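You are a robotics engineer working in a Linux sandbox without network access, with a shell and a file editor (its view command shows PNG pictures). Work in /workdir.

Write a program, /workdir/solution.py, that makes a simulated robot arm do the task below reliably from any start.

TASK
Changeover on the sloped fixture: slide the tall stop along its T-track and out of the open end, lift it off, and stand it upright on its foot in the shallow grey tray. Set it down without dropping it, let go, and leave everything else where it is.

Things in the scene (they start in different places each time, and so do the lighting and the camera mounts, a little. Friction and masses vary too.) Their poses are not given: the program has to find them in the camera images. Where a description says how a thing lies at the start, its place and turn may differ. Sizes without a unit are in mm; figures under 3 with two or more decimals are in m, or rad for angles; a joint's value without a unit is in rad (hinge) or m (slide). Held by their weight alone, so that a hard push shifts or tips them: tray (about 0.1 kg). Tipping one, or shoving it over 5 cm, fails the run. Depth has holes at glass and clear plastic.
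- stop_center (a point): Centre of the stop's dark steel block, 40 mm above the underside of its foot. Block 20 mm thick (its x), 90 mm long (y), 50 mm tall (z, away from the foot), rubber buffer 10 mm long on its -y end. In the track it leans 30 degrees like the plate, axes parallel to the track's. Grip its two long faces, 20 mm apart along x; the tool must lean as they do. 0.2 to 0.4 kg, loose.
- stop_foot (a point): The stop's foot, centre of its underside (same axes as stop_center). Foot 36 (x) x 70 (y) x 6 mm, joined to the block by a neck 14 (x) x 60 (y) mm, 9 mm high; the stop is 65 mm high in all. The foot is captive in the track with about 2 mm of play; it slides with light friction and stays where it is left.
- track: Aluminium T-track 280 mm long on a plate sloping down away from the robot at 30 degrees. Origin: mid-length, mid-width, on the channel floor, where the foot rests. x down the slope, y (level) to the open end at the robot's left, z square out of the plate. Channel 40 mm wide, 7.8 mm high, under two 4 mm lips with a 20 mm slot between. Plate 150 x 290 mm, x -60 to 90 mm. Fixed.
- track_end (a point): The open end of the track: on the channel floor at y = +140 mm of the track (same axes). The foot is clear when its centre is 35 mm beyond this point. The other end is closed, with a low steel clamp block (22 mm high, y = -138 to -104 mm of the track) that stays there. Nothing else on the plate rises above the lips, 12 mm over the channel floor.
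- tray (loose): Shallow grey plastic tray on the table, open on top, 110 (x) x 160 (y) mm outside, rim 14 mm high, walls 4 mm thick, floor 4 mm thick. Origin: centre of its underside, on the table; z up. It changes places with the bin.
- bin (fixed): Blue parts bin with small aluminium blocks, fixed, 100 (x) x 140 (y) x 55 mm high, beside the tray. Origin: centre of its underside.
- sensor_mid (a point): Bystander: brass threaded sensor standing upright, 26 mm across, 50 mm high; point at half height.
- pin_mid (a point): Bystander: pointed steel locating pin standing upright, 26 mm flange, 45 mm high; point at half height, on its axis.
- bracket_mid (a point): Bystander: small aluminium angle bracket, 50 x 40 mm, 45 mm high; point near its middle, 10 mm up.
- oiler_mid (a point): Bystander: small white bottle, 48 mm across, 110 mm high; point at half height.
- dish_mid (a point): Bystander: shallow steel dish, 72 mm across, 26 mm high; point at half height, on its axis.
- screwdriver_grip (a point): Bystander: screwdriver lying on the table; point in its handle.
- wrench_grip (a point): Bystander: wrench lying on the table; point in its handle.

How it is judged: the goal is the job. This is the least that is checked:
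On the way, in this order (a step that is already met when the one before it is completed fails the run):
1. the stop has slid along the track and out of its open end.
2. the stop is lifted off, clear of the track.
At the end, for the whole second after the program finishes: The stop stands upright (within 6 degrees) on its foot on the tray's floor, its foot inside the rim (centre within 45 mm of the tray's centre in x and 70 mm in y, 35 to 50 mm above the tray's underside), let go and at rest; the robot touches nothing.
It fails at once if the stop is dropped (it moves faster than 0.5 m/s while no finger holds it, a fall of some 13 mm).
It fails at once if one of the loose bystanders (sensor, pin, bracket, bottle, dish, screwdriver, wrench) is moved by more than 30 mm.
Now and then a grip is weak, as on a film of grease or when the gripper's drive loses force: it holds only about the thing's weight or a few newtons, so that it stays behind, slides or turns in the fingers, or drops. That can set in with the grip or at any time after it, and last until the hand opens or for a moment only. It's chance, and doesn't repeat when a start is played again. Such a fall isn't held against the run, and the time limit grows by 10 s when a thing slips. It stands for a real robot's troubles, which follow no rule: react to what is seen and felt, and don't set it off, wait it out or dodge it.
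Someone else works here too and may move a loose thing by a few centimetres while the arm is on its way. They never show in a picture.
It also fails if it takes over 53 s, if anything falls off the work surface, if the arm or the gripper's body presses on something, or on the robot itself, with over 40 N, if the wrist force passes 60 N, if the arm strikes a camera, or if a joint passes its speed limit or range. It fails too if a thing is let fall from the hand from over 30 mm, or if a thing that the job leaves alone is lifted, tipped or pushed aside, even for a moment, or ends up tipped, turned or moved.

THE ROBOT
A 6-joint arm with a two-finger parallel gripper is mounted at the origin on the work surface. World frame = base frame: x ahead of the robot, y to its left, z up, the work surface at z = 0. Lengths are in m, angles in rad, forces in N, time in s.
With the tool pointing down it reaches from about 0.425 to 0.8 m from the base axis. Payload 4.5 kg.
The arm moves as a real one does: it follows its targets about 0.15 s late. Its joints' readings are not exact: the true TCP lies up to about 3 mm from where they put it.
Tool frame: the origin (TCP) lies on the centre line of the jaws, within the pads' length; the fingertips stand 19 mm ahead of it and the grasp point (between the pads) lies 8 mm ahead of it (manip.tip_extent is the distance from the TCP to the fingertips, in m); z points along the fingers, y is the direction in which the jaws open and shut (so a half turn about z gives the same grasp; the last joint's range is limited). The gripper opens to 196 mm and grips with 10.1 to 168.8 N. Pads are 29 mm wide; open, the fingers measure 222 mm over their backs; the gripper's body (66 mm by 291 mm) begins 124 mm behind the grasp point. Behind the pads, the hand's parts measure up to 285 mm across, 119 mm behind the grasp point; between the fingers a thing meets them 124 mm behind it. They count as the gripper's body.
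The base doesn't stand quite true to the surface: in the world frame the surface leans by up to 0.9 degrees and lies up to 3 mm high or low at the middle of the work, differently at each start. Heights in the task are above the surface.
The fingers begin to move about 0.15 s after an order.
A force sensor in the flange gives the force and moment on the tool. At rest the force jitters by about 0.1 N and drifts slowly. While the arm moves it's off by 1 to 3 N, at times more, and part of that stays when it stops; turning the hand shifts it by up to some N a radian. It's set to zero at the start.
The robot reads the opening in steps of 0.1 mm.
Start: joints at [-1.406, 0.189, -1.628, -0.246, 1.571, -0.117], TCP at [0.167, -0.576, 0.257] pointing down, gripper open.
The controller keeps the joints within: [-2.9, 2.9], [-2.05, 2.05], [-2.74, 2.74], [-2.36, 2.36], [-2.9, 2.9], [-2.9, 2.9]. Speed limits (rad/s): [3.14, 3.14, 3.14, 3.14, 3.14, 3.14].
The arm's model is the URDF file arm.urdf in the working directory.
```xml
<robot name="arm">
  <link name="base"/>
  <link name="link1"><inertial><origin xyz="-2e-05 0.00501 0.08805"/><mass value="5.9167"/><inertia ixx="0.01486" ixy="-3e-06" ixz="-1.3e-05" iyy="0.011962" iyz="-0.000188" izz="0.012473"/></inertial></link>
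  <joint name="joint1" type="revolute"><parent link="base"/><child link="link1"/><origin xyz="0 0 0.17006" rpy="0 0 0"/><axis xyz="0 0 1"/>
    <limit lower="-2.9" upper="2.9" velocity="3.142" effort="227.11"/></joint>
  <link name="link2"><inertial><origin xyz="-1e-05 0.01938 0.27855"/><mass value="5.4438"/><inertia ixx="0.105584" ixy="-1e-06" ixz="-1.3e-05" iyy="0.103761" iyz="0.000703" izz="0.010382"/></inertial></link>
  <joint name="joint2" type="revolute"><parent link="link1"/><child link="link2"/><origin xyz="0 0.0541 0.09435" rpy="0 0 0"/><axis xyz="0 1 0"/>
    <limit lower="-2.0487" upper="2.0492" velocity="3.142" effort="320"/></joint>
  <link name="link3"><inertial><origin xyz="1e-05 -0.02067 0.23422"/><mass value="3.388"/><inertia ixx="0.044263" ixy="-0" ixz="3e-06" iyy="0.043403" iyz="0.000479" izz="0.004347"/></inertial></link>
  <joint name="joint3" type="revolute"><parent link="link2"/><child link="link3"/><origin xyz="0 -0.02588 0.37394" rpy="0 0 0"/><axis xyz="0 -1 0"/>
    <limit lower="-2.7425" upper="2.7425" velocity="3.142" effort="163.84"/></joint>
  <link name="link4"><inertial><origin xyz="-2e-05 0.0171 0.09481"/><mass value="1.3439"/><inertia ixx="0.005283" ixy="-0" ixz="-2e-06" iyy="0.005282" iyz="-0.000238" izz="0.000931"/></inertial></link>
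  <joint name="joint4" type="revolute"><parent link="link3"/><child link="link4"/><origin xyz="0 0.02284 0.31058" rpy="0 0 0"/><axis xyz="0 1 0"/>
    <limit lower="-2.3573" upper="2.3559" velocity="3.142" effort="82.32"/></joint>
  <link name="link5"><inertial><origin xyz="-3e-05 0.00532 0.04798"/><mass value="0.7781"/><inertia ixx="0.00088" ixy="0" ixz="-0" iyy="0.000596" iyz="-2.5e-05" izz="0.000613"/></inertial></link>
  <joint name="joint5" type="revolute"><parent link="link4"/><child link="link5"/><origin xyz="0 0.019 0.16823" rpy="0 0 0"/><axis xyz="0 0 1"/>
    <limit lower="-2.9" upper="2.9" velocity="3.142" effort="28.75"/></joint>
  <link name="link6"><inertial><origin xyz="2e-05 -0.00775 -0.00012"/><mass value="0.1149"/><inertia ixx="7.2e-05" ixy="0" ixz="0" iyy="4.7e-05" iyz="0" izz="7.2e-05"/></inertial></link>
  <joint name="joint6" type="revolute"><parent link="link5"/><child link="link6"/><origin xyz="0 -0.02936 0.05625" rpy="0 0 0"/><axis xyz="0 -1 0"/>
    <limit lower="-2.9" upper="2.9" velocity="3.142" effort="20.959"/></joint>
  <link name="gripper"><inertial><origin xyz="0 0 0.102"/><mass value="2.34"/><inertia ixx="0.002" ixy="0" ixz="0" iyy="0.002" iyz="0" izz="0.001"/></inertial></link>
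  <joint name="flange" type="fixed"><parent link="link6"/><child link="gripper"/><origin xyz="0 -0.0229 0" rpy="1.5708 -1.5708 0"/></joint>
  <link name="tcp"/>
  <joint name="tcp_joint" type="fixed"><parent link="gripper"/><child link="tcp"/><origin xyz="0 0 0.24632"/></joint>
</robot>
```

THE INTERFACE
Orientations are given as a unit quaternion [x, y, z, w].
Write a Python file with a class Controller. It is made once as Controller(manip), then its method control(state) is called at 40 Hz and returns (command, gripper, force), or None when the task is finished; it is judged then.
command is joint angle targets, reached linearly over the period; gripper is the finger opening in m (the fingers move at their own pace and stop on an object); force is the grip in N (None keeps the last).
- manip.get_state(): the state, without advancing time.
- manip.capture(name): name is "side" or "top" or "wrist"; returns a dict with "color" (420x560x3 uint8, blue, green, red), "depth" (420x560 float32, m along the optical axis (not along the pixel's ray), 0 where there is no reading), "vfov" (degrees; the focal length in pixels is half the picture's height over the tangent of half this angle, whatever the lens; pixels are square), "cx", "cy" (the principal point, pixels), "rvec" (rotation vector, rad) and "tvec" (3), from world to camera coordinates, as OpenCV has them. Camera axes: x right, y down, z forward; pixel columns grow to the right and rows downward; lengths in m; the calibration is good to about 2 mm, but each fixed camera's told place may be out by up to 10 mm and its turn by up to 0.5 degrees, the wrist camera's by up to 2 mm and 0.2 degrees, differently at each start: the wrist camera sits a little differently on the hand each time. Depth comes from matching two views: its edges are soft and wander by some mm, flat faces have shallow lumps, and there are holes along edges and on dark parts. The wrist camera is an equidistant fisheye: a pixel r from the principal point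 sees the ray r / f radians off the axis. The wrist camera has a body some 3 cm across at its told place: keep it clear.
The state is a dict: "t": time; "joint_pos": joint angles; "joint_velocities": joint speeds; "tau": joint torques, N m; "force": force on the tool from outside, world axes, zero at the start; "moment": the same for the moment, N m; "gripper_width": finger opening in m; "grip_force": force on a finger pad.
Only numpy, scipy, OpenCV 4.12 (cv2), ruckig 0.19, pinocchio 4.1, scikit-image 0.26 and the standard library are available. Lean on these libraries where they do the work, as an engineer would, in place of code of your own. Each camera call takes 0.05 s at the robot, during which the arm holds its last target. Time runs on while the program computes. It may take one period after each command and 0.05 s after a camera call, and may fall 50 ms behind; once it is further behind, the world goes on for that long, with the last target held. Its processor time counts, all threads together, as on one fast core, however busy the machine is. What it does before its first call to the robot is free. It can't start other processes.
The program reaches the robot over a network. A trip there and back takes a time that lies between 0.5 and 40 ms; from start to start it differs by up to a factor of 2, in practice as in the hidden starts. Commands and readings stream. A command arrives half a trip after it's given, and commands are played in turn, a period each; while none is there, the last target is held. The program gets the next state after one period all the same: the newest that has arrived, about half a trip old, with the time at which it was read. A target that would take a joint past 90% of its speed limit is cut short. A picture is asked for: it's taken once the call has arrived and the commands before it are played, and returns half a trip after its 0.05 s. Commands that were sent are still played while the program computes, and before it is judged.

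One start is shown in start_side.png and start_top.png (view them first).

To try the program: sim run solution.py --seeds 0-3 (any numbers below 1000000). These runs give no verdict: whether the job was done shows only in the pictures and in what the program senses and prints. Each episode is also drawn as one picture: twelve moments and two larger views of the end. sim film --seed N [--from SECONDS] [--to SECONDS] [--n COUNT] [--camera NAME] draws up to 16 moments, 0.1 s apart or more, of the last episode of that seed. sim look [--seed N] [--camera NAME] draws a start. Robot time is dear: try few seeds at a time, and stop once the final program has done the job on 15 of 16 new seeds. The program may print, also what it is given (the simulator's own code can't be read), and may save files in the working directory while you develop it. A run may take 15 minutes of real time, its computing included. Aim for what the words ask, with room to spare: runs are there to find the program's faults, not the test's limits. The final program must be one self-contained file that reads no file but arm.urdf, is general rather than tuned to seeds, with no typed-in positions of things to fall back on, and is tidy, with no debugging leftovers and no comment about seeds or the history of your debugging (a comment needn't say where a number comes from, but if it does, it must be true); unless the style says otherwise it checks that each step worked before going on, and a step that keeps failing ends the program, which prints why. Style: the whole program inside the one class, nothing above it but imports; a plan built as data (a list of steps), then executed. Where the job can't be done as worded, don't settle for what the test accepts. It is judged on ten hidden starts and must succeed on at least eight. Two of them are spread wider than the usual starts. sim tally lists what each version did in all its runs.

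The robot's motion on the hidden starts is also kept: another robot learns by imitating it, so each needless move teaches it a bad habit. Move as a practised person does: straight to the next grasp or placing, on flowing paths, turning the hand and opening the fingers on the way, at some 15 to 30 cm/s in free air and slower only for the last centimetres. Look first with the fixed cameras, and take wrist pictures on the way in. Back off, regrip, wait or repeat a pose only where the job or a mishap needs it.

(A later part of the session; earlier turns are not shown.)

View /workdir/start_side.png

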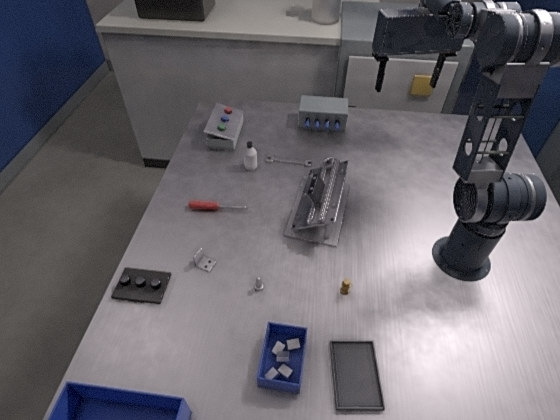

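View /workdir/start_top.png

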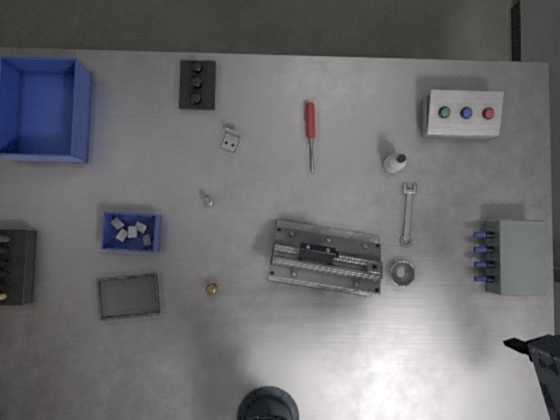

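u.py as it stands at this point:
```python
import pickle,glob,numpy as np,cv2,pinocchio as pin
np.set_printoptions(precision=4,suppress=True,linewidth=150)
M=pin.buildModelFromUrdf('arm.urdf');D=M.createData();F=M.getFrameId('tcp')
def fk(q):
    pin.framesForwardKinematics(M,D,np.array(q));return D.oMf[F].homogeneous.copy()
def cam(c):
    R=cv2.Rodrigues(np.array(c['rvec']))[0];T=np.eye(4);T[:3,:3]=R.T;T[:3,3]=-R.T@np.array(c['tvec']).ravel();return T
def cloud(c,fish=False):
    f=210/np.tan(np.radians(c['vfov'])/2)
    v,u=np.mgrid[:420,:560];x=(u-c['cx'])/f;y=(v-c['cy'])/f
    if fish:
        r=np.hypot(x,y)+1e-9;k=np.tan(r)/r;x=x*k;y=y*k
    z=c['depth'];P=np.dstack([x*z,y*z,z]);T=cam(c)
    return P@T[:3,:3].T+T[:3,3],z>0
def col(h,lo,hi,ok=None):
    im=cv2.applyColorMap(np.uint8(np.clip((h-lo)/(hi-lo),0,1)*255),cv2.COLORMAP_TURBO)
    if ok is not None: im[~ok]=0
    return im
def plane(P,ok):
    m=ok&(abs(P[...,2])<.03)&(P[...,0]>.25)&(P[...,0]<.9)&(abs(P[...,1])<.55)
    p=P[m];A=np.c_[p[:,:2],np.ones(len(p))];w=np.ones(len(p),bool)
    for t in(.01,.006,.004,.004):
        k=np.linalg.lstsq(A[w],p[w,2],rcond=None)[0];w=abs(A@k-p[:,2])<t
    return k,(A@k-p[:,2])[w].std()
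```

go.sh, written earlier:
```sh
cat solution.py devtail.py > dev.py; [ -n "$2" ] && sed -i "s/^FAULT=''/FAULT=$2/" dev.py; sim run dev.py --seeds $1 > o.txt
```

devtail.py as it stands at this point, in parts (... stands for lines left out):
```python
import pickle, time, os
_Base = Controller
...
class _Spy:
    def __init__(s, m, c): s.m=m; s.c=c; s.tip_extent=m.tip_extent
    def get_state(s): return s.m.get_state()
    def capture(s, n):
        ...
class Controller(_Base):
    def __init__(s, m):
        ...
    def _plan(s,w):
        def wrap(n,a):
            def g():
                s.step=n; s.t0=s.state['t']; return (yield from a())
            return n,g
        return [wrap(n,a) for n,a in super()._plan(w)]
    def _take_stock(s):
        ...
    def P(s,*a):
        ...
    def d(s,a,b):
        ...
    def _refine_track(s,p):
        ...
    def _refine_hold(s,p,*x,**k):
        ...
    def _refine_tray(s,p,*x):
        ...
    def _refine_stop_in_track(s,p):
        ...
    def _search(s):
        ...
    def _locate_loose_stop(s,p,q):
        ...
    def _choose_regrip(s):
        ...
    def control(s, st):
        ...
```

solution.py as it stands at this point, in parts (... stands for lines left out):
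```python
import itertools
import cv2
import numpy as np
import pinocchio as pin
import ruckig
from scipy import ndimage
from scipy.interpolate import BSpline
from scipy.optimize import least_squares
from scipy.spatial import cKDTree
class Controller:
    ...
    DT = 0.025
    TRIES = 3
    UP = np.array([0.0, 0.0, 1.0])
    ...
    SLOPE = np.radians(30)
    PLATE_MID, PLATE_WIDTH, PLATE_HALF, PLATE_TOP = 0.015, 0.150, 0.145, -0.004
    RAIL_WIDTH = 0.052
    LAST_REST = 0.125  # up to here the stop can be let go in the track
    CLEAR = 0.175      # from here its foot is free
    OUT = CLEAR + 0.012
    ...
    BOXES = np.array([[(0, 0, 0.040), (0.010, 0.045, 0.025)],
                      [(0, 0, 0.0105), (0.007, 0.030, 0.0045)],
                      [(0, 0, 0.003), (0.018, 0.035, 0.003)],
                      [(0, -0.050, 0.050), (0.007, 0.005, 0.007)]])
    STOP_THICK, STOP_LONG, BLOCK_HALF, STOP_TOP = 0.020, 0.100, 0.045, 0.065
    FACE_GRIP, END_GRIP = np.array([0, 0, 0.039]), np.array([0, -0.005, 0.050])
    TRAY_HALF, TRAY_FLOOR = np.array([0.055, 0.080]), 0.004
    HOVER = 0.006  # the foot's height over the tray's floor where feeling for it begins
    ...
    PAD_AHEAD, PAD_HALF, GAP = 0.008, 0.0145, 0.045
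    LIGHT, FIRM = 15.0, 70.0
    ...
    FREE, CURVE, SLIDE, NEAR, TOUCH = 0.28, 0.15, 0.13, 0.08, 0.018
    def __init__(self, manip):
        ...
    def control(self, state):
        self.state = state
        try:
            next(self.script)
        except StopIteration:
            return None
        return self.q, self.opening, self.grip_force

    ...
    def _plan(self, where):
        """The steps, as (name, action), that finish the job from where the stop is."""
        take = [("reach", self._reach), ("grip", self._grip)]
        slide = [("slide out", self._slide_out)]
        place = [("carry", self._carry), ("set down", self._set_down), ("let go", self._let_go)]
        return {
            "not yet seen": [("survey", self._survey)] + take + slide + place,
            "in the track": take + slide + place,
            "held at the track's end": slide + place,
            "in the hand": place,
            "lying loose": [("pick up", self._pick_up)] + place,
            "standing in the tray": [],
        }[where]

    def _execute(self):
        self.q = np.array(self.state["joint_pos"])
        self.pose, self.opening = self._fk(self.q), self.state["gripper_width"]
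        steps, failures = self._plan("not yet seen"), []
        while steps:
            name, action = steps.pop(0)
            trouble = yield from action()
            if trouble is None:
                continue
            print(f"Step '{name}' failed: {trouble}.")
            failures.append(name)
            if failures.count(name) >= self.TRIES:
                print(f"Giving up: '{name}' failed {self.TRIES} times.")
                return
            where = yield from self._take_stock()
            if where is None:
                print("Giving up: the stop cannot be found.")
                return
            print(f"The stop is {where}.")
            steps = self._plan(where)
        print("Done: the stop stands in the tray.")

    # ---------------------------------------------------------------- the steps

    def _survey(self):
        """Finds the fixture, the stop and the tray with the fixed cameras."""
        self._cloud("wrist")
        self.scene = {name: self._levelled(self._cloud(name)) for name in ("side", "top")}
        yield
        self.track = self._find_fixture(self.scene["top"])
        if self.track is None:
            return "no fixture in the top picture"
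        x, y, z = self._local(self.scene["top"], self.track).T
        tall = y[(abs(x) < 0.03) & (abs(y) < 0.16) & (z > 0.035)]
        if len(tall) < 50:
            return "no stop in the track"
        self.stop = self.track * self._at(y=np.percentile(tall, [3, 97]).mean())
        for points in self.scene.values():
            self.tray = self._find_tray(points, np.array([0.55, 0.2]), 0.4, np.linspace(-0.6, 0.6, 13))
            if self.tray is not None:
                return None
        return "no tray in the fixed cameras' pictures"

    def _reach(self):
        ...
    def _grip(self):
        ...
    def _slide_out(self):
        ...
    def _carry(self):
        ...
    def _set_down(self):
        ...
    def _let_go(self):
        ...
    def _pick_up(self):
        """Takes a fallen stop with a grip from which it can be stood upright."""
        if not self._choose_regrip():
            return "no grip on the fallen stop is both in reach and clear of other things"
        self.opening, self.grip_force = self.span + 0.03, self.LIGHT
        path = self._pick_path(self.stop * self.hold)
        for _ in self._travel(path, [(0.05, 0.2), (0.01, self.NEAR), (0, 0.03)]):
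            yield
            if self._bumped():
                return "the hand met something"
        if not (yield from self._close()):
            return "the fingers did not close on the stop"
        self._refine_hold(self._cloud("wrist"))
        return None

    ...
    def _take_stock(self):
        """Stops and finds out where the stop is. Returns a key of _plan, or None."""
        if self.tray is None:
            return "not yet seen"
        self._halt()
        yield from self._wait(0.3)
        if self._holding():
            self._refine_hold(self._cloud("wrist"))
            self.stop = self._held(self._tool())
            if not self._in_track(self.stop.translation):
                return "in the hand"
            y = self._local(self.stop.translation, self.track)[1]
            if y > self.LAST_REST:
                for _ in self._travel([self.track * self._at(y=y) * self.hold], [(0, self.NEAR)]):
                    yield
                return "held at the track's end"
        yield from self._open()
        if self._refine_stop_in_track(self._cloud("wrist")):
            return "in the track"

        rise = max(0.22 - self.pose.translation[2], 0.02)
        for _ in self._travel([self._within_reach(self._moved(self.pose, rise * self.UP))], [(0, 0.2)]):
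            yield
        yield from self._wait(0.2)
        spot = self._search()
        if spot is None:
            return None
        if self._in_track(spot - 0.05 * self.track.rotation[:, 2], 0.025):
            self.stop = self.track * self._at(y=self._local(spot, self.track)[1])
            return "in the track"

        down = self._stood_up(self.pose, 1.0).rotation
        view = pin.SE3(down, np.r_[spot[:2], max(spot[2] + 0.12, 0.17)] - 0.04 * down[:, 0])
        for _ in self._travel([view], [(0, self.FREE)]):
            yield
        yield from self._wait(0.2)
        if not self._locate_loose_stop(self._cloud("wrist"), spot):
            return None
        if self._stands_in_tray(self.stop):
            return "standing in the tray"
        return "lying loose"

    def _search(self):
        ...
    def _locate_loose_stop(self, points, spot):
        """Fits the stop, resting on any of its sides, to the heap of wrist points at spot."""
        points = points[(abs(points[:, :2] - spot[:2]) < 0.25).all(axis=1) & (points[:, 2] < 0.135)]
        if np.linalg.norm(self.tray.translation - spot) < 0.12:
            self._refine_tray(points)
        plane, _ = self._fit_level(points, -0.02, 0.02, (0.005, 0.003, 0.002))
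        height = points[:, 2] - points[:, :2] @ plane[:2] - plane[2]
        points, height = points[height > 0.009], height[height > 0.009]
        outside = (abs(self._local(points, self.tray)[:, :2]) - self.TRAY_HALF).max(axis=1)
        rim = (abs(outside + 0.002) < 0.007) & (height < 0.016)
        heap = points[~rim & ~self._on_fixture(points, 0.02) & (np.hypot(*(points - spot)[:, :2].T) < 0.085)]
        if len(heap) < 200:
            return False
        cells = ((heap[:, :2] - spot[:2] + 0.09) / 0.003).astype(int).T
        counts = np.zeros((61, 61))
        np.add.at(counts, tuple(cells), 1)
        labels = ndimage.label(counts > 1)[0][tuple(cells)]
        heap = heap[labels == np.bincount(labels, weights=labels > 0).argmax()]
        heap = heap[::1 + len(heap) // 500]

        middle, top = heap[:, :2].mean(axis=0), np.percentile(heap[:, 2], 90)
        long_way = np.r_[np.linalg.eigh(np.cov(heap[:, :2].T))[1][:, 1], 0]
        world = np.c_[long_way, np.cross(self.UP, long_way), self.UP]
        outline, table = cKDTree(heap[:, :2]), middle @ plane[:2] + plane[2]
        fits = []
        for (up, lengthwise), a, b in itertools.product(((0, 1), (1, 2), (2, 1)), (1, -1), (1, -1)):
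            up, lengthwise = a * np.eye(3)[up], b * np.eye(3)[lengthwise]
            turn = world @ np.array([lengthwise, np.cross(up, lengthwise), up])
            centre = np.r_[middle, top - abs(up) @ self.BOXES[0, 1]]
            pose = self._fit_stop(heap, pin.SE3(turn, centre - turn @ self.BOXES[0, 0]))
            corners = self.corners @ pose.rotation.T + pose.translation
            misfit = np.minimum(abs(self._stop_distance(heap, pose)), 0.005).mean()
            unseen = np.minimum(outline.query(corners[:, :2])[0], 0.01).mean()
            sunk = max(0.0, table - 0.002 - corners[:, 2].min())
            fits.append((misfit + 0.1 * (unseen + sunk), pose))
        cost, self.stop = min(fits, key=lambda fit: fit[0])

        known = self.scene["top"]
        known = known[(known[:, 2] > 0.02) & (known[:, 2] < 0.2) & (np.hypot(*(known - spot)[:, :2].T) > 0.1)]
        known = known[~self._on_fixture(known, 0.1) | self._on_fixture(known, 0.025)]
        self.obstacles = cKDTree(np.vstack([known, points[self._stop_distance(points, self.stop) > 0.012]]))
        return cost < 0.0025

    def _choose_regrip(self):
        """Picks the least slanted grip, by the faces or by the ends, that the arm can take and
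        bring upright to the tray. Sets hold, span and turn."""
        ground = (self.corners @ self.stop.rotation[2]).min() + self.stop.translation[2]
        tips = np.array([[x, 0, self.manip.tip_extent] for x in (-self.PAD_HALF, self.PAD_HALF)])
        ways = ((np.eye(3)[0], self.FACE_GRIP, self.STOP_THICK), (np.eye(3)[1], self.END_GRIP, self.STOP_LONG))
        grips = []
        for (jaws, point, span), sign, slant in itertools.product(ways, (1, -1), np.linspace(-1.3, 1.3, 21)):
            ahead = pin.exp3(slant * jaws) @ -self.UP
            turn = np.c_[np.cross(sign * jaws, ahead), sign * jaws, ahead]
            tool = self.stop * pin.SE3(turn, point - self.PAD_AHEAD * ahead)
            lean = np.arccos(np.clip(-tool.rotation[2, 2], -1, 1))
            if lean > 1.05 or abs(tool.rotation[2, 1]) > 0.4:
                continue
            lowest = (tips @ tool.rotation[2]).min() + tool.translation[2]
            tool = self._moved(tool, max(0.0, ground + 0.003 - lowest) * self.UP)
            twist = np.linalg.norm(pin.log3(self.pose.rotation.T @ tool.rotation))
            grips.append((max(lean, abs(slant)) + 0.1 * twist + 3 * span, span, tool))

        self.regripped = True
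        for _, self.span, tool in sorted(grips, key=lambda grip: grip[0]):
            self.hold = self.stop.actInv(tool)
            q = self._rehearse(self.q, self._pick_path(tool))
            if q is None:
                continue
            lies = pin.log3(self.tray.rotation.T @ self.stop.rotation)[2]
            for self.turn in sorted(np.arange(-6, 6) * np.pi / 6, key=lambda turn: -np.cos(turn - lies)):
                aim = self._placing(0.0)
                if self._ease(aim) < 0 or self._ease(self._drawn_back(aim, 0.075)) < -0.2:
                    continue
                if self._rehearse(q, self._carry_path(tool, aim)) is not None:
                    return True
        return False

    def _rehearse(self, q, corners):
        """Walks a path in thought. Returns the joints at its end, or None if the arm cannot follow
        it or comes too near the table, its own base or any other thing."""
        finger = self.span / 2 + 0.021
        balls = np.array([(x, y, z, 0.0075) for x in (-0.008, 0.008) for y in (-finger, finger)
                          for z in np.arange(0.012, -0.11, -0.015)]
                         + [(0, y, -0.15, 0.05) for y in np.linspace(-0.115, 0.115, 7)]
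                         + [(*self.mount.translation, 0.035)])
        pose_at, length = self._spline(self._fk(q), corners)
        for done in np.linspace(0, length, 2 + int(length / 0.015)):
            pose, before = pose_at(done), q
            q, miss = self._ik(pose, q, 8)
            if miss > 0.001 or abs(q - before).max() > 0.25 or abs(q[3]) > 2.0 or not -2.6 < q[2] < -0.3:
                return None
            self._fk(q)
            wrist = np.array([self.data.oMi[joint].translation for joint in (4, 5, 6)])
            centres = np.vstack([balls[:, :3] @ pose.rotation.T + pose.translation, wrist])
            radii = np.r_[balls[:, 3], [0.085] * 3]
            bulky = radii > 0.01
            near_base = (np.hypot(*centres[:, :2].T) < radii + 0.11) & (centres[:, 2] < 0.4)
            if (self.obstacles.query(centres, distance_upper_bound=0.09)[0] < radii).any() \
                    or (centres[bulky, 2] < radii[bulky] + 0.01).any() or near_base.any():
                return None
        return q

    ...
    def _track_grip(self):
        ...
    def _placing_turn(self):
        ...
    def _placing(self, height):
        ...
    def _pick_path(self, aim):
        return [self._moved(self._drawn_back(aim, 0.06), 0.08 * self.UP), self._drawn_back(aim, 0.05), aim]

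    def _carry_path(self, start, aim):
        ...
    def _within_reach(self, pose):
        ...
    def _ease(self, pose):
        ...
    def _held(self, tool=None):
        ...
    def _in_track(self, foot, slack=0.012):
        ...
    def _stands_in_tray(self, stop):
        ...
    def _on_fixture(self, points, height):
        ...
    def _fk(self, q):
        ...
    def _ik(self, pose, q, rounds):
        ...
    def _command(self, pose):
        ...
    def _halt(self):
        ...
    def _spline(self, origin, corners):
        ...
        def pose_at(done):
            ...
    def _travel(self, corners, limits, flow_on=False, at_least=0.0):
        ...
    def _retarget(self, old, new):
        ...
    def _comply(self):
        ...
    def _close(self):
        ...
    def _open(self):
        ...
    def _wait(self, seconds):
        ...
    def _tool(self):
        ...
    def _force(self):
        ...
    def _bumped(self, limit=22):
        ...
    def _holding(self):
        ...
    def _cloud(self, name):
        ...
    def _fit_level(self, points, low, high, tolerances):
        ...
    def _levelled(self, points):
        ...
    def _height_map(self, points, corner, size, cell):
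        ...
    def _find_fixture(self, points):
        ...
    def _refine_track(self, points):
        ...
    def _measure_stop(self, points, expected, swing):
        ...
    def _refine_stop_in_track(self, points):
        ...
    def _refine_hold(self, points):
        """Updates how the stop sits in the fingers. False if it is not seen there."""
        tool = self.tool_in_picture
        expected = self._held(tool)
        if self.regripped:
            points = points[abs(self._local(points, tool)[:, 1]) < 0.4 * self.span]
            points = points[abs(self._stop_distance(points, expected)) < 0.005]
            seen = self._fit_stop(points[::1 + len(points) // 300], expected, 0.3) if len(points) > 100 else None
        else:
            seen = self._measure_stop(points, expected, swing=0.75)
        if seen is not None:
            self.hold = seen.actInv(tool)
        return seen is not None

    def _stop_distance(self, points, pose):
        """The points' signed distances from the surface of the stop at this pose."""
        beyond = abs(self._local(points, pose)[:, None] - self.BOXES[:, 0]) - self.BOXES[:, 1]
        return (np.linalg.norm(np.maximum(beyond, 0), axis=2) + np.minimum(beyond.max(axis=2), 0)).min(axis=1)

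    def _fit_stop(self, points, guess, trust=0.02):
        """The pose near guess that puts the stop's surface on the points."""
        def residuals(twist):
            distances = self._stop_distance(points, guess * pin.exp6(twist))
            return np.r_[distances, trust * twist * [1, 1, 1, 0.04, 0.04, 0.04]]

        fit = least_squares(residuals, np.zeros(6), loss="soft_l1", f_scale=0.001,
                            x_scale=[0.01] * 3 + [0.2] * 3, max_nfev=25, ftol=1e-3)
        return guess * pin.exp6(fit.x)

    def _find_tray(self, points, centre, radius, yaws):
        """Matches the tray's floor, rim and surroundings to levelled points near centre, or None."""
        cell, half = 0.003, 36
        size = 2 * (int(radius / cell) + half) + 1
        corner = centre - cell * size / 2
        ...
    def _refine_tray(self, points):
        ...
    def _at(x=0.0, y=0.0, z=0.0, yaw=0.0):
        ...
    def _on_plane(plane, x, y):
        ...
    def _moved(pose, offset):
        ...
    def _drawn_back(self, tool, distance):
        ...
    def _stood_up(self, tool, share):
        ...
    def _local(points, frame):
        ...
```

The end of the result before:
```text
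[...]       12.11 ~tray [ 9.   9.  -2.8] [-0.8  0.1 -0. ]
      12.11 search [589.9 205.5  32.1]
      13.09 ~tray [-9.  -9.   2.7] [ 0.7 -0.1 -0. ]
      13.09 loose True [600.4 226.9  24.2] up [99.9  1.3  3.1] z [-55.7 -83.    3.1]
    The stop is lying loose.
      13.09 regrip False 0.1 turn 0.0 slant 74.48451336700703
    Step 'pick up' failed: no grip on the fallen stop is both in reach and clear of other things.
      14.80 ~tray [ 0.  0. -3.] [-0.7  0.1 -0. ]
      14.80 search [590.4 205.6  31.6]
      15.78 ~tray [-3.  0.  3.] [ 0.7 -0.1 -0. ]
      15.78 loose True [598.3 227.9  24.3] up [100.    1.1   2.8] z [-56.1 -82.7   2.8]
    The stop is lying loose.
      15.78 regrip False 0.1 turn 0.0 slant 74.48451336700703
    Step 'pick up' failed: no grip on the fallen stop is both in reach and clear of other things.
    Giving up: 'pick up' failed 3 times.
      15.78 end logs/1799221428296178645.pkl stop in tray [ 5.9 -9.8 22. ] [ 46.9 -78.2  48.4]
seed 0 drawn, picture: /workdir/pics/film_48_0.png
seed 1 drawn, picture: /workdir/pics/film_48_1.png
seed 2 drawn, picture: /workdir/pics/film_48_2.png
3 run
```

```bash
cd /workdir; cat > t3.py <<'E'
from u import *
import solution,sys,collections,time
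src=open('solution.py').read()
src=src.replace("""not -2.6 < q[2] < -0.3:
""","""not -2.6 < q[2] < -0.3:
                WHY.append(('ik',round(done/length,2),round(miss,3),q.round(1).tolist()))
""").replace("""near_base.any():
""","""near_base.any():
                dd=self.obstacles.query(centres)[0]-radii;WHY.append(('hit',round(done/length,2),int(dd.argmin()),len(radii),dd.min().round(3),self.obstacles.data[self.obstacles.query(centres[dd.argmin()])[1]].round(3).tolist(),bool(near_base.any()),bool((centres[bulky, 2] < radii[bulky] + 0.01).any())))
""").replace("""            if q is None:
                continue""","""            print(self.span,np.degrees([np.arccos(-tool.rotation[2,2]),np.arccos(-self.hold.rotation[2,2])]).round(),'ok' if q is not None else WHY[-1])
            if q is None:
                continue""").replace("""is not None:
                    return True
""","""is not None:
                    return True
                print('     ',round(self.turn,2),WHY[-1])
""")
ns={'WHY':[]};exec(src,ns)
class M:
    tip_extent=.019
    def capture(s,n): return s.shot
ims=[]
for f in sys.argv[1:]:
    d=pickle.load(open(f,'rb'));m=M();c=ns['Controller'](m);S=d['shots']
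    def cl(s): m.shot=s['shot'];c.state=s['state'];return c._cloud(s['name'])
    cl(S[0]);c.scene={s['name']:c._levelled(cl(s)) for s in S[1:3]}
    i=[k for k,s in enumerate(S) if s['name']=='top' and s['step']=='stock'][0]
    s=S[i+1];c.track=pin.SE3(s['track']);c.tray=pin.SE3(s['tray']);c.q=np.array(s['state']['joint_pos']);c.pose=c._fk(c.q)
    spot=c.pose.translation+.04*c.pose.rotation[:,0];spot[2]=.025
    t=time.time();print(f,c._locate_loose_stop(cl(s),spot),c.stop.translation,c.stop.rotation[2],time.time()-t);t=time.time();print(c._choose_regrip(),c.turn,time.time()-t)
    im=cv2.resize(s['shot']['color'][:300,100:460],None,fx=2,fy=2);Tc=cam(s['shot']);ff=210/np.tan(np.radians(s['shot']['vfov'])/2)
    Q=(c.corners@c.stop.rotation.T+c.stop.translation-Tc[:3,3])@Tc[:3,:3];r=np.hypot(Q[:,0],Q[:,1]);k=ff*np.arctan2(r,Q[:,2])/r
    for a,b in zip(Q[:,0]*k+s['shot']['cx']-100,Q[:,1]*k+s['shot']['cy']): cv2.circle(im,(int(2*a),int(2*b)),2,(0,255,0),-1)
    ims.append(im)
cv2.imwrite('a.png',np.hstack(ims))
E
python3 t3.py logs/1799221428409910307.pkl logs/1799221428296178645.pkl
```

View /workdir/a.png

```text
logs/1799221428409910307.pkl True [0.4843 0.1039 0.0237] [-0.9913  0.0172 -0.1306] 0.42470407485961914
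0.1 [45. 52.] ('ik', np.float64(0.54), np.float64(0.014), [0.1, 0.7, -1.0, 0.5, 1.6, 2.8])
0.1 [45. 52.] ('hit', np.float64(0.77), 18, 47, np.float64(-0.003), [0.583, 0.155, 0.104], False, False)
0.1 [53. 45.] ('ik', np.float64(0.55), np.float64(0.021), [0.1, 0.8, -0.7, 0.7, 1.6, 2.8])
0.1 [53. 45.] ('ik', np.float64(0.7), np.float64(0.023), [-0.0, 1.2, -0.2, 1.1, 1.7, 0.2])
0.1 [38. 60.] ('ik', np.float64(0.54), np.float64(0.03), [0.1, 0.6, -1.2, 0.3, 1.6, 2.8])
0.1 [38. 60.] ('hit', np.float64(0.86), 19, 47, np.float64(-0.002), [0.587, 0.159, 0.084], False, False)
0.1 [30. 67.] ('ik', np.float64(0.52), np.float64(0.017), [0.1, 0.5, -1.4, 0.1, 1.6, 2.8])
0.1 [30. 67.] ('hit', np.float64(0.76), 0, 47, np.float64(-0.001), [0.557, 0.165, 0.119], False, False)
0.1 [23. 74.] ('ik', np.float64(0.52), np.float64(0.029), [0.1, 0.4, -1.5, -0.0, 1.6, 2.8])
0.1 [23. 74.] ('hit', np.float64(0.68), 0, 47, np.float64(-0.001), [0.557, 0.169, 0.133], False, False)
False 0.0 0.05674409866333008
logs/1799221428296178645.pkl True [0.5985 0.227  0.0241] [0.9993 0.0093 0.0354] 0.5080399513244629
0.1 [43. 45.] ('hit', np.float64(0.65), 18, 47, np.float64(-0.007), [0.612, 0.111, 0.111], False, False)
0.1 [51. 37.] ('hit', np.float64(0.64), 18, 47, np.float64(-0.005), [0.611, 0.114, 0.113], False, False)
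0.1 [36. 52.] ('hit', np.float64(0.63), 18, 47, np.float64(-0.006), [0.613, 0.115, 0.112], False, False)
0.1 [43. 45.] ('ik', np.float64(0.56), np.float64(0.0), [0.1, 0.5, -2.5, -2.0, 1.8, 0.1])
0.1 [28. 60.] ('hit', np.float64(0.61), 18, 47, np.float64(-0.003), [0.62, 0.12, 0.112], False, False)
0.1 [58. 30.] ('hit', np.float64(0.61), 18, 47, np.float64(-0.004), [0.613, 0.118, 0.113], False, False)
0.1 [51. 37.] ('ik', np.float64(0.46), np.float64(0.0), [0.2, 0.6, -2.5, -2.1, 1.7, 0.5])
0.1 [36. 52.] ('hit', np.float64(0.76), 9, 47, np.float64(-0.001), [0.606, 0.11, 0.114], False, False)
0.1 [21. 67.] ('hit', np.float64(0.59), 18, 47, np.float64(-0.002), [0.62, 0.12, 0.112], False, False)
0.1 [58. 30.] ('ik', np.float64(0.39), np.float64(0.0), [0.2, 0.6, -2.4, -2.0, 1.6, 0.8])
0.1 [28. 60.] ('hit', np.float64(0.8), 9, 47, np.float64(-0.001), [0.608, 0.116, 0.116], False, False)
0.1 [13. 74.] ('hit', np.float64(0.62), 18, 47, np.float64(-0.001), [0.623, 0.121, 0.105], False, False)
0.1 [21. 67.] ('hit', np.float64(0.83), 9, 47, np.float64(-0.002), [0.62, 0.12, 0.112], False, False)
0.1 [13. 74.] ('hit', np.float64(0.85), 9, 47, np.float64(-0.001), [0.623, 0.121, 0.105], False, False)
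False 0.0 0.3045940399169922
```

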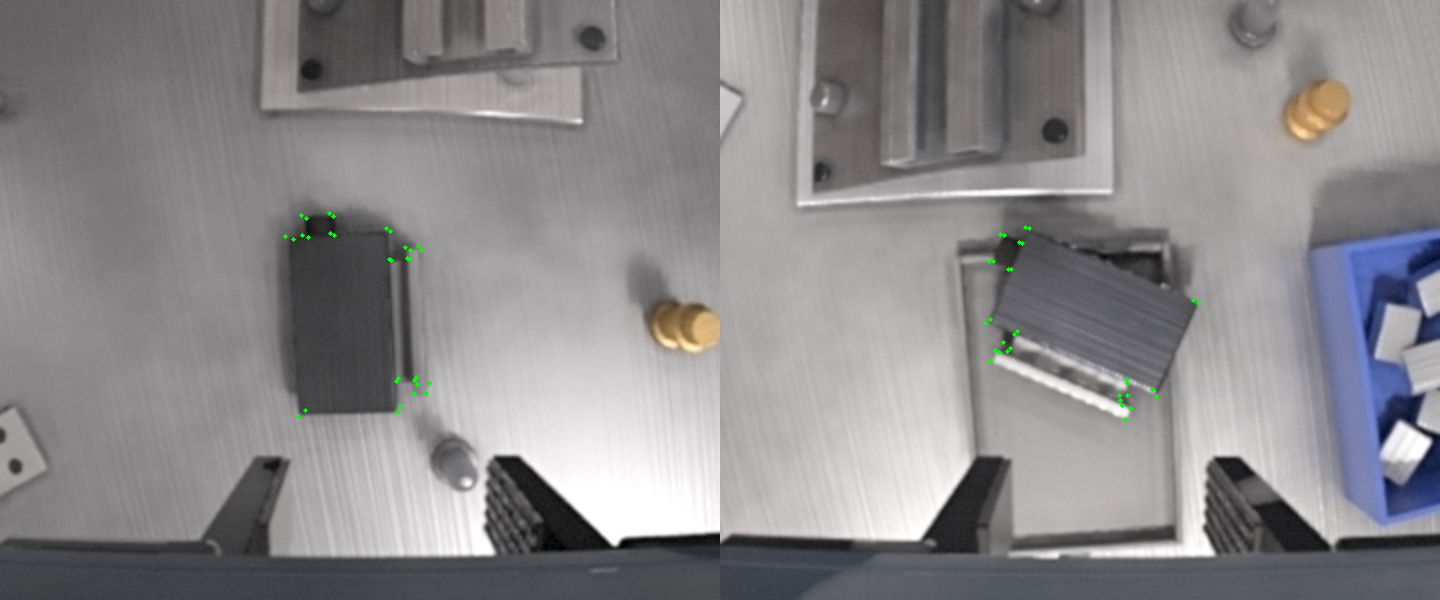

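```bash
cd /workdir; python3 - <<'E'
s=open('solution.py').read()
def R(a,b):
    global s
    assert s.count(a)==1,(s.count(a),a)
    s=s.replace(a,b)
R('''        """The steps, as (name, action), that finish the job from where the stop is."""''','''        """The steps, as (name, action), that finish the job from where the stop is, or None."""''')
R('''        }[where]''','''        }.get(where)''')
R('''            if where is None:
                print("Giving up: the stop cannot be found.")
                return
            print(f"The stop is {where}.")
            steps = self._plan(where)
''','''            steps = self._plan(where)
            if steps is None:
                print(f"Giving up: the stop is {where}.")
                return
            print(f"The stop is {where}.")
''')
R('''        if not self._choose_regrip():
            return "no grip on the fallen stop is both in reach and clear of other things"
''','')
R('''"""Takes a fallen stop with a grip from which it can be stood upright."""''','''"""Takes a fallen stop with the grip chosen for it."""''')
R('''Returns a key of _plan, or None."""''','''Returns it in words, as _plan takes them."""''')
R('''        if spot is None:
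            return None
''','''        if spot is None:
            return "nowhere to be seen"
''')
R('''spot):
            return None
''','''spot):
            return "lying among other things, where its pose cannot be made out"
''')
R('''        return "lying loose"

''','''        if not self._choose_regrip():
            return "lying where no grip that stands it up is in reach and clear of other things"
        return "lying loose"

''')
R('''        points, height = points[height > 0.009], height[height > 0.009]
''','''        points, height = points[height > 0.009], height[height > 0.009]
        solid = cKDTree(points).query(points, [8], distance_upper_bound=0.003)[0][:, 0] < 0.003
        points, height = points[solid], height[solid]
''')
R('''        return [self._moved(self._drawn_back(aim, 0.06), 0.08 * self.UP), self._drawn_back(aim, 0.05), aim]''',
'''        over = self._within_reach(self._moved(self._drawn_back(aim, 0.04), 0.09 * self.UP))
        return [over, self._moved(self._drawn_back(aim, 0.025), 0.03 * self.UP), aim]''')
R('''            seen = self._fit_stop(points[::1 + len(points) // 300], expected, 0.3) if len(points) > 100 else None
''','''            jaws = abs(self.hold.rotation[:, 1]).round()
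            slips = np.eye(6)[np.r_[1 - jaws, jaws] > 0]
            few = points[::1 + len(points) // 300]
            seen = self._fit_stop(few, expected, slips, 0.5) if len(few) > 100 else None
''')
R('''    def _fit_stop(self, points, guess, trust=0.02):
        """The pose near guess that puts the stop's surface on the points."""
        def residuals(twist):
            distances = self._stop_distance(points, guess * pin.exp6(twist))
            return np.r_[distances, trust * twist * [1, 1, 1, 0.04, 0.04, 0.04]]

        fit = least_squares(residuals, np.zeros(6), loss="soft_l1", f_scale=0.001,
                            x_scale=[0.01] * 3 + [0.2] * 3, max_nfev=25, ftol=1e-3)
        return guess * pin.exp6(fit.x)
''','''    def _fit_stop(self, points, guess, freedoms, trust):
        """The pose that puts the stop's surface on the points. It differs from guess only by the
        twists in freedoms, and trust draws it back to guess."""
        twists = freedoms * [1, 1, 1, 25, 25, 25]

        def residuals(amounts):
            return np.r_[self._stop_distance(points, guess * pin.exp6(amounts @ twists)), trust * amounts]

        fit = least_squares(residuals, np.zeros(len(twists)), loss="soft_l1", f_scale=0.001,
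                            x_scale=0.01, max_nfev=25, ftol=1e-3)
        return guess * pin.exp6(fit.x @ twists)
''')
R('''centre - turn @ self.BOXES[0, 0]))''','''centre - turn @ self.BOXES[0, 0]), np.eye(6), 0.02)''')
open('solution.py','w').write(s)
E
sed -i 's/return \[wrap(n,a) for n,a in super()._plan(w)\]/p=super()._plan(w); return p and [wrap(n,a) for n,a in p]/' devtail.py
python3 t3.py logs/1799221428409910307.pkl logs/1799221428349130187.pkl;  sh go.sh 0,4,5 "('carry',0.12,0.2,0.03)"; grep -vE '~(track|stop|>)|printed' o.txt
```

```text
logs/1799221428409910307.pkl True [0.4848 0.1055 0.0236] [-0.9912  0.013  -0.1314] 0.4199843406677246
0.1 [45. 52.] ('ik', np.float64(0.54), np.float64(0.013), [0.1, 0.6, -1.1, 0.4, 1.6, 2.8])
0.1 [45. 52.] ok
      0.0 ('ik', np.float64(0.81), np.float64(0.0), [0.7, 0.8, -2.1, -2.0, 0.9, 0.6])
True -0.5235987755982988 0.06987953186035156
logs/1799221428349130187.pkl True [ 0.5555  0.0923 -0.0005] [-0.0635  0.0045  0.998 ] 0.3583858013153076
0.02 [4. 0.] ok
True 0.5235987755982988 0.02750229835510254
seed 0: ran (19.42 s, 0.38 s of it while the program computed)
  peaks (forces smoothed over 0.04 s; joint_speed as a share of its limit): {'wrist_N': 7.24, 'joint_speed': 0.52}
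      4.38 ~hold True [-0.  -1.  -0.4] [-0. -0. -0.]
      5.27 ~hold True [-0.  -0.1 -0.1] [-0. -0. -0.]
      5.94 FAULT
    Step 'carry' failed: the stop slipped out of the fingers.
      7.62 ~tray [ 0.   0.  -0.1] [-0.   0.1 -3.4]
      7.62 search [510.  114.8  24.2]
      8.93 loose True [482.4 104.8  23.5] up [-99.1   1.6 -13.2] z [ 97.2 -19.3 -13.2]
      8.93 regrip True 0.1 turn -0.52 slant 52.13915935690492
    The stop is lying loose.
      12.85 ~hold True [0.5 0.  0.1] [-0.   0.4  0. ]
      15.07 ~hold True [-0.4 -0.  -0.5] [-0.   0.4  0. ]
      15.07 ~tray [-0.   0.   6.4] [ 1.  -0.2 -0. ]
      15.63 ~hold True [ 0.1  0.  -0.1] [-0.  -0.1  0. ]
      15.63 ~tray [ 0.   0.  -0.1] [ 0.   0.2 -0. ]
      16.83 ~hold True [-0.2 -0.   0.1] [-0.   0.1  0. ]
    Done: the stop stands in the tray.
      18.07 end logs/1799221520305040382.pkl stop in tray [0.3 0.1 4.8] [  0.  -0. -30.]
seed 4: ran (15.06 s, 0.3 s of it while the program computed)
  peaks (forces smoothed over 0.04 s; joint_speed as a share of its limit): {'wrist_N': 28.57, 'joint_speed': 0.55}
      4.98 ~hold True [ 0.   0.2 -0.2] [ 0.4 -0.  -0. ]
      6.27 ~hold True [-0.   0.   0.1] [ 0.5 -0.  -0. ]
      6.94 FAULT
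    Step 'carry' failed: the stop slipped out of the fingers.
      8.69 ~tray [ 0.   0.  -0.2] [ 0.1  0.1 -0. ]
      8.69 search [683.7 138.6  54.8]
      9.90 loose True [690.9 114.6  -0.1] up [  1.7  -0.6 100. ] z [  1.8  -0.2 100. ]
      9.90 regrip True 0.02 turn -3.14 slant 0.0
    The stop is lying loose.
      12.65 ~hold True [-0.   1.4  0.3] [ 0.  0. -0.]
    Step 'carry' failed: the stop met something.
      13.35 ~hold True [-0.  -1.8 -0.3] [-3.  0. -0.]
    The stop is in the hand.
    Step 'carry' failed: the stop met something.
    Giving up: 'carry' failed 3 times.
      13.76 end logs/1799221519792274875.pkl stop in tray [ 301.8 -162.2    7.6] [  -2.7    4.9 -167.5]
seed 5: ran (11.4 s, 0.4 s of it while the program computed)
  peaks (forces smoothed over 0.04 s; joint_speed as a share of its limit): {'wrist_N': 8.94, 'joint_speed': 0.62}
      4.84 ~hold True [-0.  -0.8  0.4] [ 0.2 -0.  -0. ]
      6.12 ~hold True [-0.  -0.2  0. ] [ 0.2 -0.  -0. ]
      6.80 FAULT
    Step 'carry' failed: the stop slipped out of the fingers.
      8.53 ~tray [ 0.   0.  -0.3] [0.  0.1 0. ]
      8.53 search [655.5 138.3  23.7]
      9.73 loose True [627.7 115.5  17.4] up [-99.2   1.8 -12.8] z [ 97.1  20.3 -12.8]
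      9.73 regrip False 0.1 turn 0.0 slant 74.48451336700703
    Giving up: the stop is lying where no grip that stands it up is in reach and clear of other things.
      9.73 end logs/1799221520121718307.pkl stop in tray [ 120.4 -271.9   18. ] [-14.   96.6  13.9]
seed 0 drawn, picture: /workdir/pics/film_51_0.png
seed 4 drawn, picture: /workdir/pics/film_51_4.png
seed 5 drawn, picture: /workdir/pics/film_51_5.png
3 run
```

View /workdir/pics/film_51_0.png

View /workdir/pics/film_51_4.png

```bash
cd /workdir; python3 t3.py logs/1799221520121718307.pkl logs/1799221519792274875.pkl; python3 - <<'E'
from u import *
d=pickle.load(open('logs/1799221519792274875.pkl','rb'))
for l in d['log']:
    if 12.3<l['t']<13.3: print(round(l['t'],2),l['step'],l['force'].round(1),fk(l['joint_pos'])[:3,3],l['cmd'][:3,3],l['joint_pos'].round(2))
E
```

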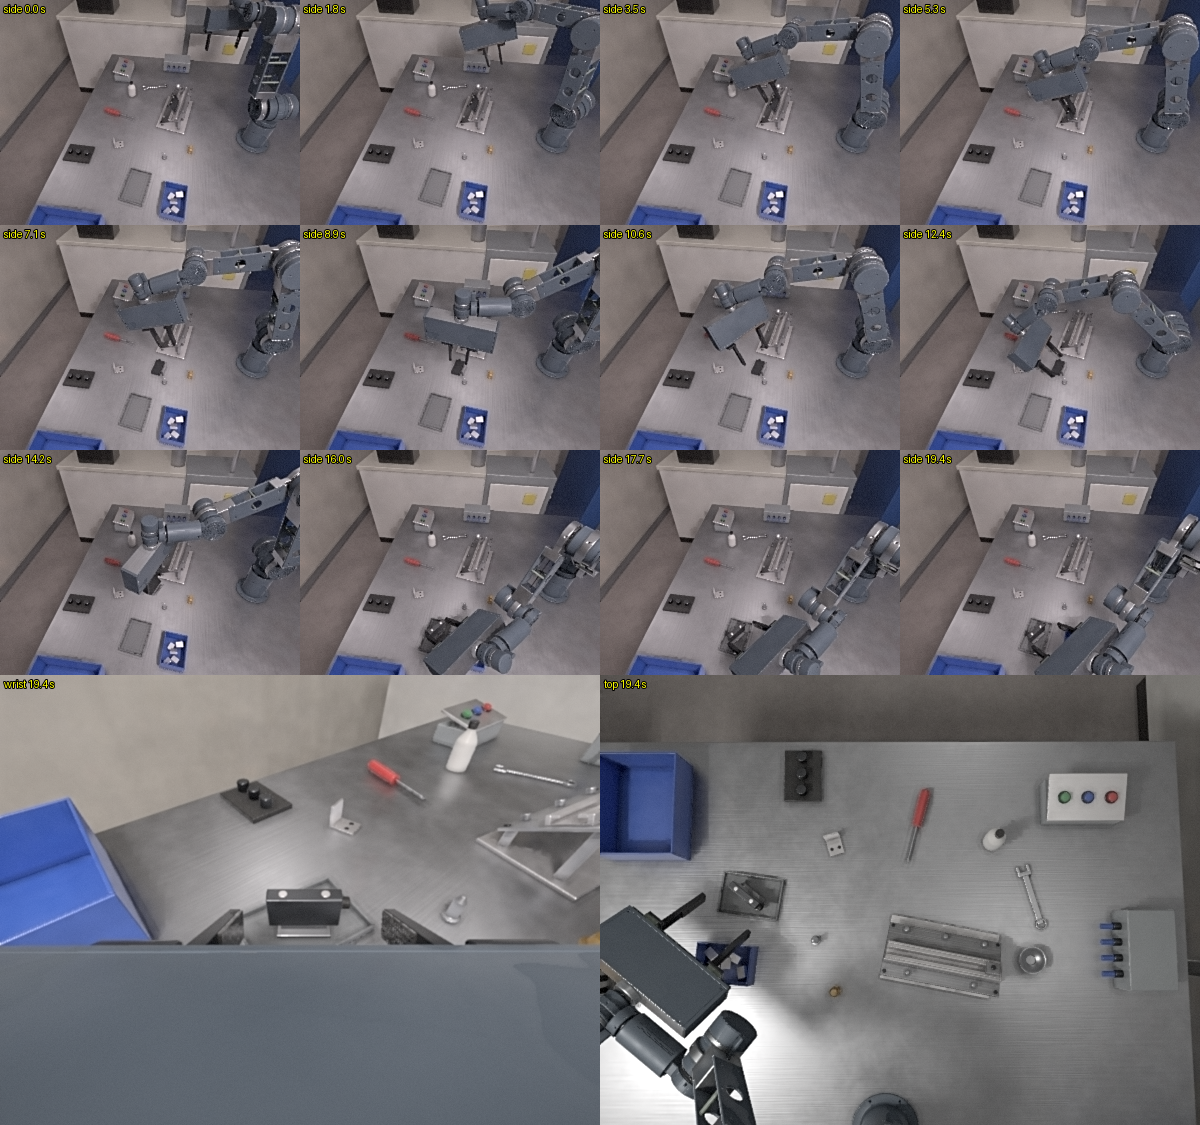

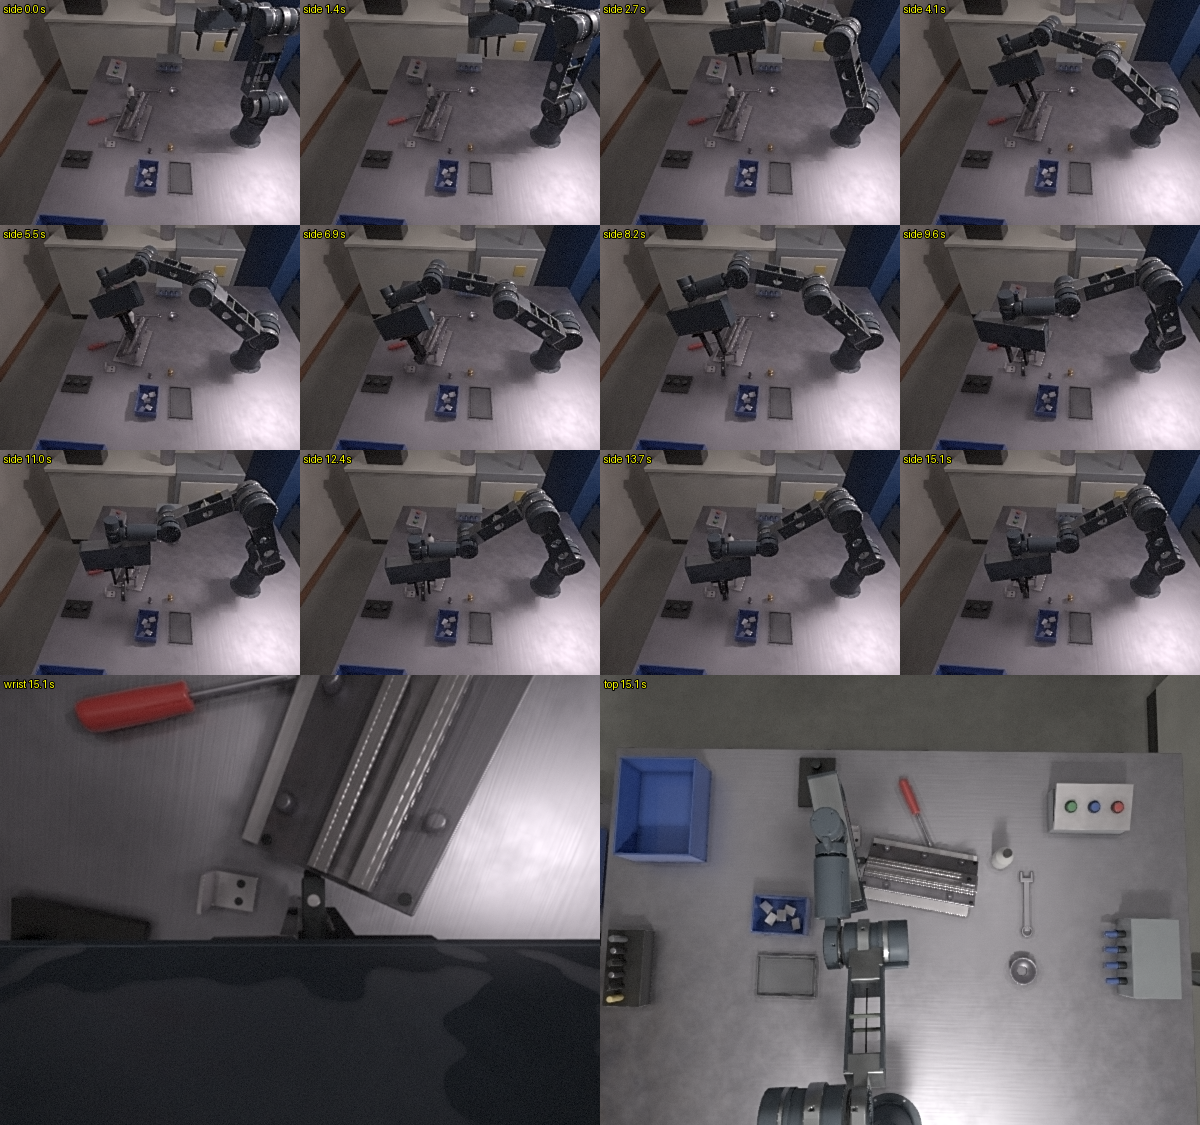

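```text
logs/1799221520121718307.pkl True [0.627  0.1161 0.0174] [-0.9921  0.0177 -0.1245] 0.5664317607879639
0.1 [45. 52.] ('ik', np.float64(0.44), np.float64(0.895), [0.2, 1.6, -0.2, 1.4, 1.4, 2.6])
0.1 [52. 45.] ('ik', np.float64(0.38), np.float64(0.204), [0.2, 1.2, -0.2, 0.9, 1.4, 2.5])
0.1 [45. 52.] ('ik', np.float64(0.72), np.float64(0.0), [0.1, 1.1, -0.2, 0.7, 1.6, -0.0])
0.1 [52. 45.] ('ik', np.float64(0.64), np.float64(0.0), [0.1, 1.1, -0.3, 0.6, 1.6, 0.2])
0.1 [38. 60.] ('ik', np.float64(0.5), np.float64(0.0), [0.1, 1.1, -0.2, 0.7, 1.5, 2.7])
0.1 [60. 37.] ('ik', np.float64(0.35), np.float64(0.11), [0.2, 1.2, -0.2, 0.8, 1.4, 2.4])
0.1 [38. 60.] ('ik', np.float64(0.78), np.float64(0.0), [0.1, 1.2, -0.2, 0.7, 1.5, -0.1])
0.1 [60. 37.] ('ik', np.float64(0.62), np.float64(0.0), [0.1, 1.1, -0.3, 0.6, 1.6, 0.1])
0.1 [30. 67.] ('ik', np.float64(0.62), np.float64(0.049), [0.1, 1.1, -0.2, 0.7, 1.5, 2.8])
0.1 [30. 67.] ('hit', np.float64(0.9), 9, 47, np.float64(-0.001), [0.688, 0.052, 0.054], False, False)
0.1 [23. 74.] ('ik', np.float64(0.62), np.float64(0.05), [0.1, 0.9, -0.8, 0.3, 1.5, 2.8])
0.1 [23. 74.] ('hit', np.float64(0.9), 9, 47, np.float64(-0.003), [0.688, 0.052, 0.054], False, False)
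False 0.0 0.36203527450561523
logs/1799221519792274875.pkl True [0.6904 0.1189 0.0799] [ 0.0112  0.0037 -0.9999] 0.43129920959472656
False 0.0 0.0057697296142578125
12.32 pick up [0.6 0.7 0.8] [0.6916 0.1144 0.048 ] [0.6917 0.1144 0.0469] [ 0.06  0.7  -1.57 -0.68  1.57  1.41]
12.35 pick up [0.5 0.7 0.8] [0.6916 0.1144 0.0476] [0.6917 0.1144 0.0469] [ 0.06  0.7  -1.57 -0.68  1.57  1.41]
12.38 pick up [0.4 0.8 0.7] [0.6916 0.1144 0.0473] [0.6917 0.1144 0.0469] [ 0.06  0.7  -1.57 -0.68  1.57  1.41]
12.4 pick up [0.5 0.9 0.8] [0.6916 0.1144 0.0472] [0.6917 0.1144 0.0469] [ 0.06  0.7  -1.57 -0.68  1.57  1.41]
12.43 pick up [0.4 1.1 0.3] [0.6916 0.1144 0.0471] [0.6917 0.1144 0.0469] [ 0.06  0.7  -1.57 -0.68  1.57  1.41]
12.45 pick up [0.4 0.9 0.4] [0.6916 0.1144 0.0469] [0.6917 0.1144 0.0469] [ 0.06  0.7  -1.57 -0.68  1.57  1.41]
12.47 pick up [0.6 0.9 0.6] [0.6917 0.1144 0.047 ] [0.6917 0.1144 0.0469] [ 0.06  0.7  -1.57 -0.68  1.57  1.41]
12.5 pick up [0.5 0.9 0.6] [0.6917 0.1144 0.047 ] [0.6917 0.1144 0.0469] [ 0.06  0.7  -1.57 -0.68  1.57  1.41]
12.53 pick up [0.7 0.9 0.6] [0.6918 0.1144 0.047 ] [0.6917 0.1144 0.0469] [ 0.06  0.7  -1.57 -0.68  1.57  1.41]
12.55 pick up [0.7 0.9 0.4] [0.6918 0.1145 0.047 ] [0.6917 0.1144 0.0469] [ 0.06  0.7  -1.57 -0.68  1.57  1.41]
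12.57 pick up [0.8 1.  0.6] [0.6918 0.1144 0.047 ] [0.6917 0.1144 0.0469] [ 0.06  0.7  -1.57 -0.68  1.57  1.41]
12.6 pick up [0.5 1.  0.4] [0.6918 0.1145 0.047 ] [0.6917 0.1144 0.0469] [ 0.06  0.7  -1.57 -0.68  1.57  1.41]
12.62 pick up [1.3 2.  1. ] [0.6918 0.1144 0.0471] [0.6917 0.1144 0.0469] [ 0.06  0.7  -1.57 -0.68  1.57  1.41]
12.65 carry [1.8 1.  0.8] [0.6918 0.1145 0.047 ] [0.6917 0.1144 0.0469] [ 0.06  0.7  -1.57 -0.68  1.57  1.41]
12.72 carry [0.4 0.9 1.6] [0.6918 0.1144 0.047 ] [0.6917 0.1144 0.047 ] [ 0.06  0.7  -1.57 -0.68  1.57  1.41]
12.75 carry [0.2 0.8 1.8] [0.6919 0.1145 0.0471] [0.6917 0.1144 0.0473] [ 0.06  0.7  -1.57 -0.68  1.57  1.41]
12.78 carry [0.3 0.9 1.6] [0.6918 0.1145 0.0471] [0.6917 0.1144 0.0479] [ 0.06  0.7  -1.57 -0.68  1.57  1.41]
12.8 carry [0.4 0.6 1.5] [0.6918 0.1145 0.047 ] [0.6917 0.1144 0.0489] [ 0.06  0.7  -1.57 -0.68  1.57  1.41]
12.82 carry [0.4 0.8 1.5] [0.6918 0.1145 0.047 ] [0.6917 0.1144 0.0502] [ 0.06  0.7  -1.57 -0.68  1.57  1.41]
12.85 carry [0.3 0.7 1.7] [0.6918 0.1145 0.047 ] [0.6917 0.1144 0.0521] [ 0.06  0.7  -1.57 -0.68  1.57  1.41]
12.88 carry [1.9 1.  2.2] [0.6918 0.1145 0.047 ] [0.6917 0.1144 0.0543] [ 0.06  0.7  -1.57 -0.68  1.57  1.41]
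12.9 carry [1.6 0.8 0.3] [0.6916 0.1144 0.0471] [0.6917 0.1144 0.057 ] [ 0.06  0.7  -1.57 -0.68  1.57  1.41]
12.93 carry [ 0.3  0.6 -2.2] [0.6911 0.1144 0.0472] [0.6917 0.1144 0.0602] [ 0.06  0.7  -1.57 -0.68  1.57  1.41]
12.95 carry [-0.1  0.4 -3.7] [0.6906 0.1144 0.0475] [0.6917 0.1144 0.0637] [ 0.06  0.7  -1.57 -0.68  1.57  1.41]
12.97 carry [ 0.1  0.5 -4.4] [0.6901 0.1143 0.0483] [0.6917 0.1144 0.0677] [ 0.06  0.7  -1.57 -0.67  1.57  1.41]
13.0 carry [ 0.4  0.6 -7.1] [0.6898 0.1144 0.0498] [0.6917 0.1144 0.0722] [ 0.06  0.69 -1.57 -0.67  1.57  1.41]
13.03 carry [ -4.2   0.6 -19.2] [0.689  0.1146 0.051 ] [0.6917 0.1144 0.0771] [ 0.06  0.69 -1.57 -0.66  1.58  1.41]
13.05 stock [ -5.8   2.6 -24.3] [0.6877 0.1149 0.0522] [0.6877 0.1149 0.0522] [ 0.06  0.69 -1.57 -0.65  1.58  1.41]
13.07 stock [ -6.3   3.6 -29.1] [0.6863 0.1151 0.0536] [0.6877 0.1149 0.0522] [ 0.06  0.68 -1.57 -0.65  1.58  1.41]
13.1 stock [-11.    4.2 -24.9] [0.6855 0.1154 0.0558] [0.6877 0.1149 0.0522] [ 0.06  0.68 -1.56 -0.64  1.58  1.42]
13.12 stock [-16.3   3.4 -13.8] [0.6854 0.1157 0.0572] [0.6877 0.1149 0.0522] [ 0.06  0.68 -1.56 -0.63  1.58  1.42]
13.15 stock [-10.9   1.  -13.4] [0.6854 0.1156 0.0569] [0.6877 0.1149 0.0522] [ 0.06  0.68 -1.56 -0.63  1.58  1.42]
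13.18 stock [-5.6  2.4 -8.6] [0.6859 0.1156 0.0563] [0.6877 0.1149 0.0522] [ 0.06  0.68 -1.56 -0.64  1.58  1.42]
13.2 stock [-3.5  1.7 -6.2] [0.6865 0.1156 0.0557] [0.6877 0.1149 0.0522] [ 0.06  0.68 -1.56 -0.64  1.58  1.42]
13.22 stock [-1.7  0.5 -5.5] [0.6871 0.1154 0.0552] [0.6877 0.1149 0.0522] [ 0.06  0.68 -1.57 -0.64  1.58  1.42]
13.25 stock [-0.7  1.  -4.1] [0.6874 0.1154 0.0547] [0.6877 0.1149 0.0522] [ 0.06  0.68 -1.57 -0.65  1.58  1.42]
13.28 stock [-0.5  1.  -3.5] [0.6877 0.1153 0.0544] [0.6877 0.1149 0.0522] [ 0.06  0.68 -1.57 -0.65  1.58  1.42]
```

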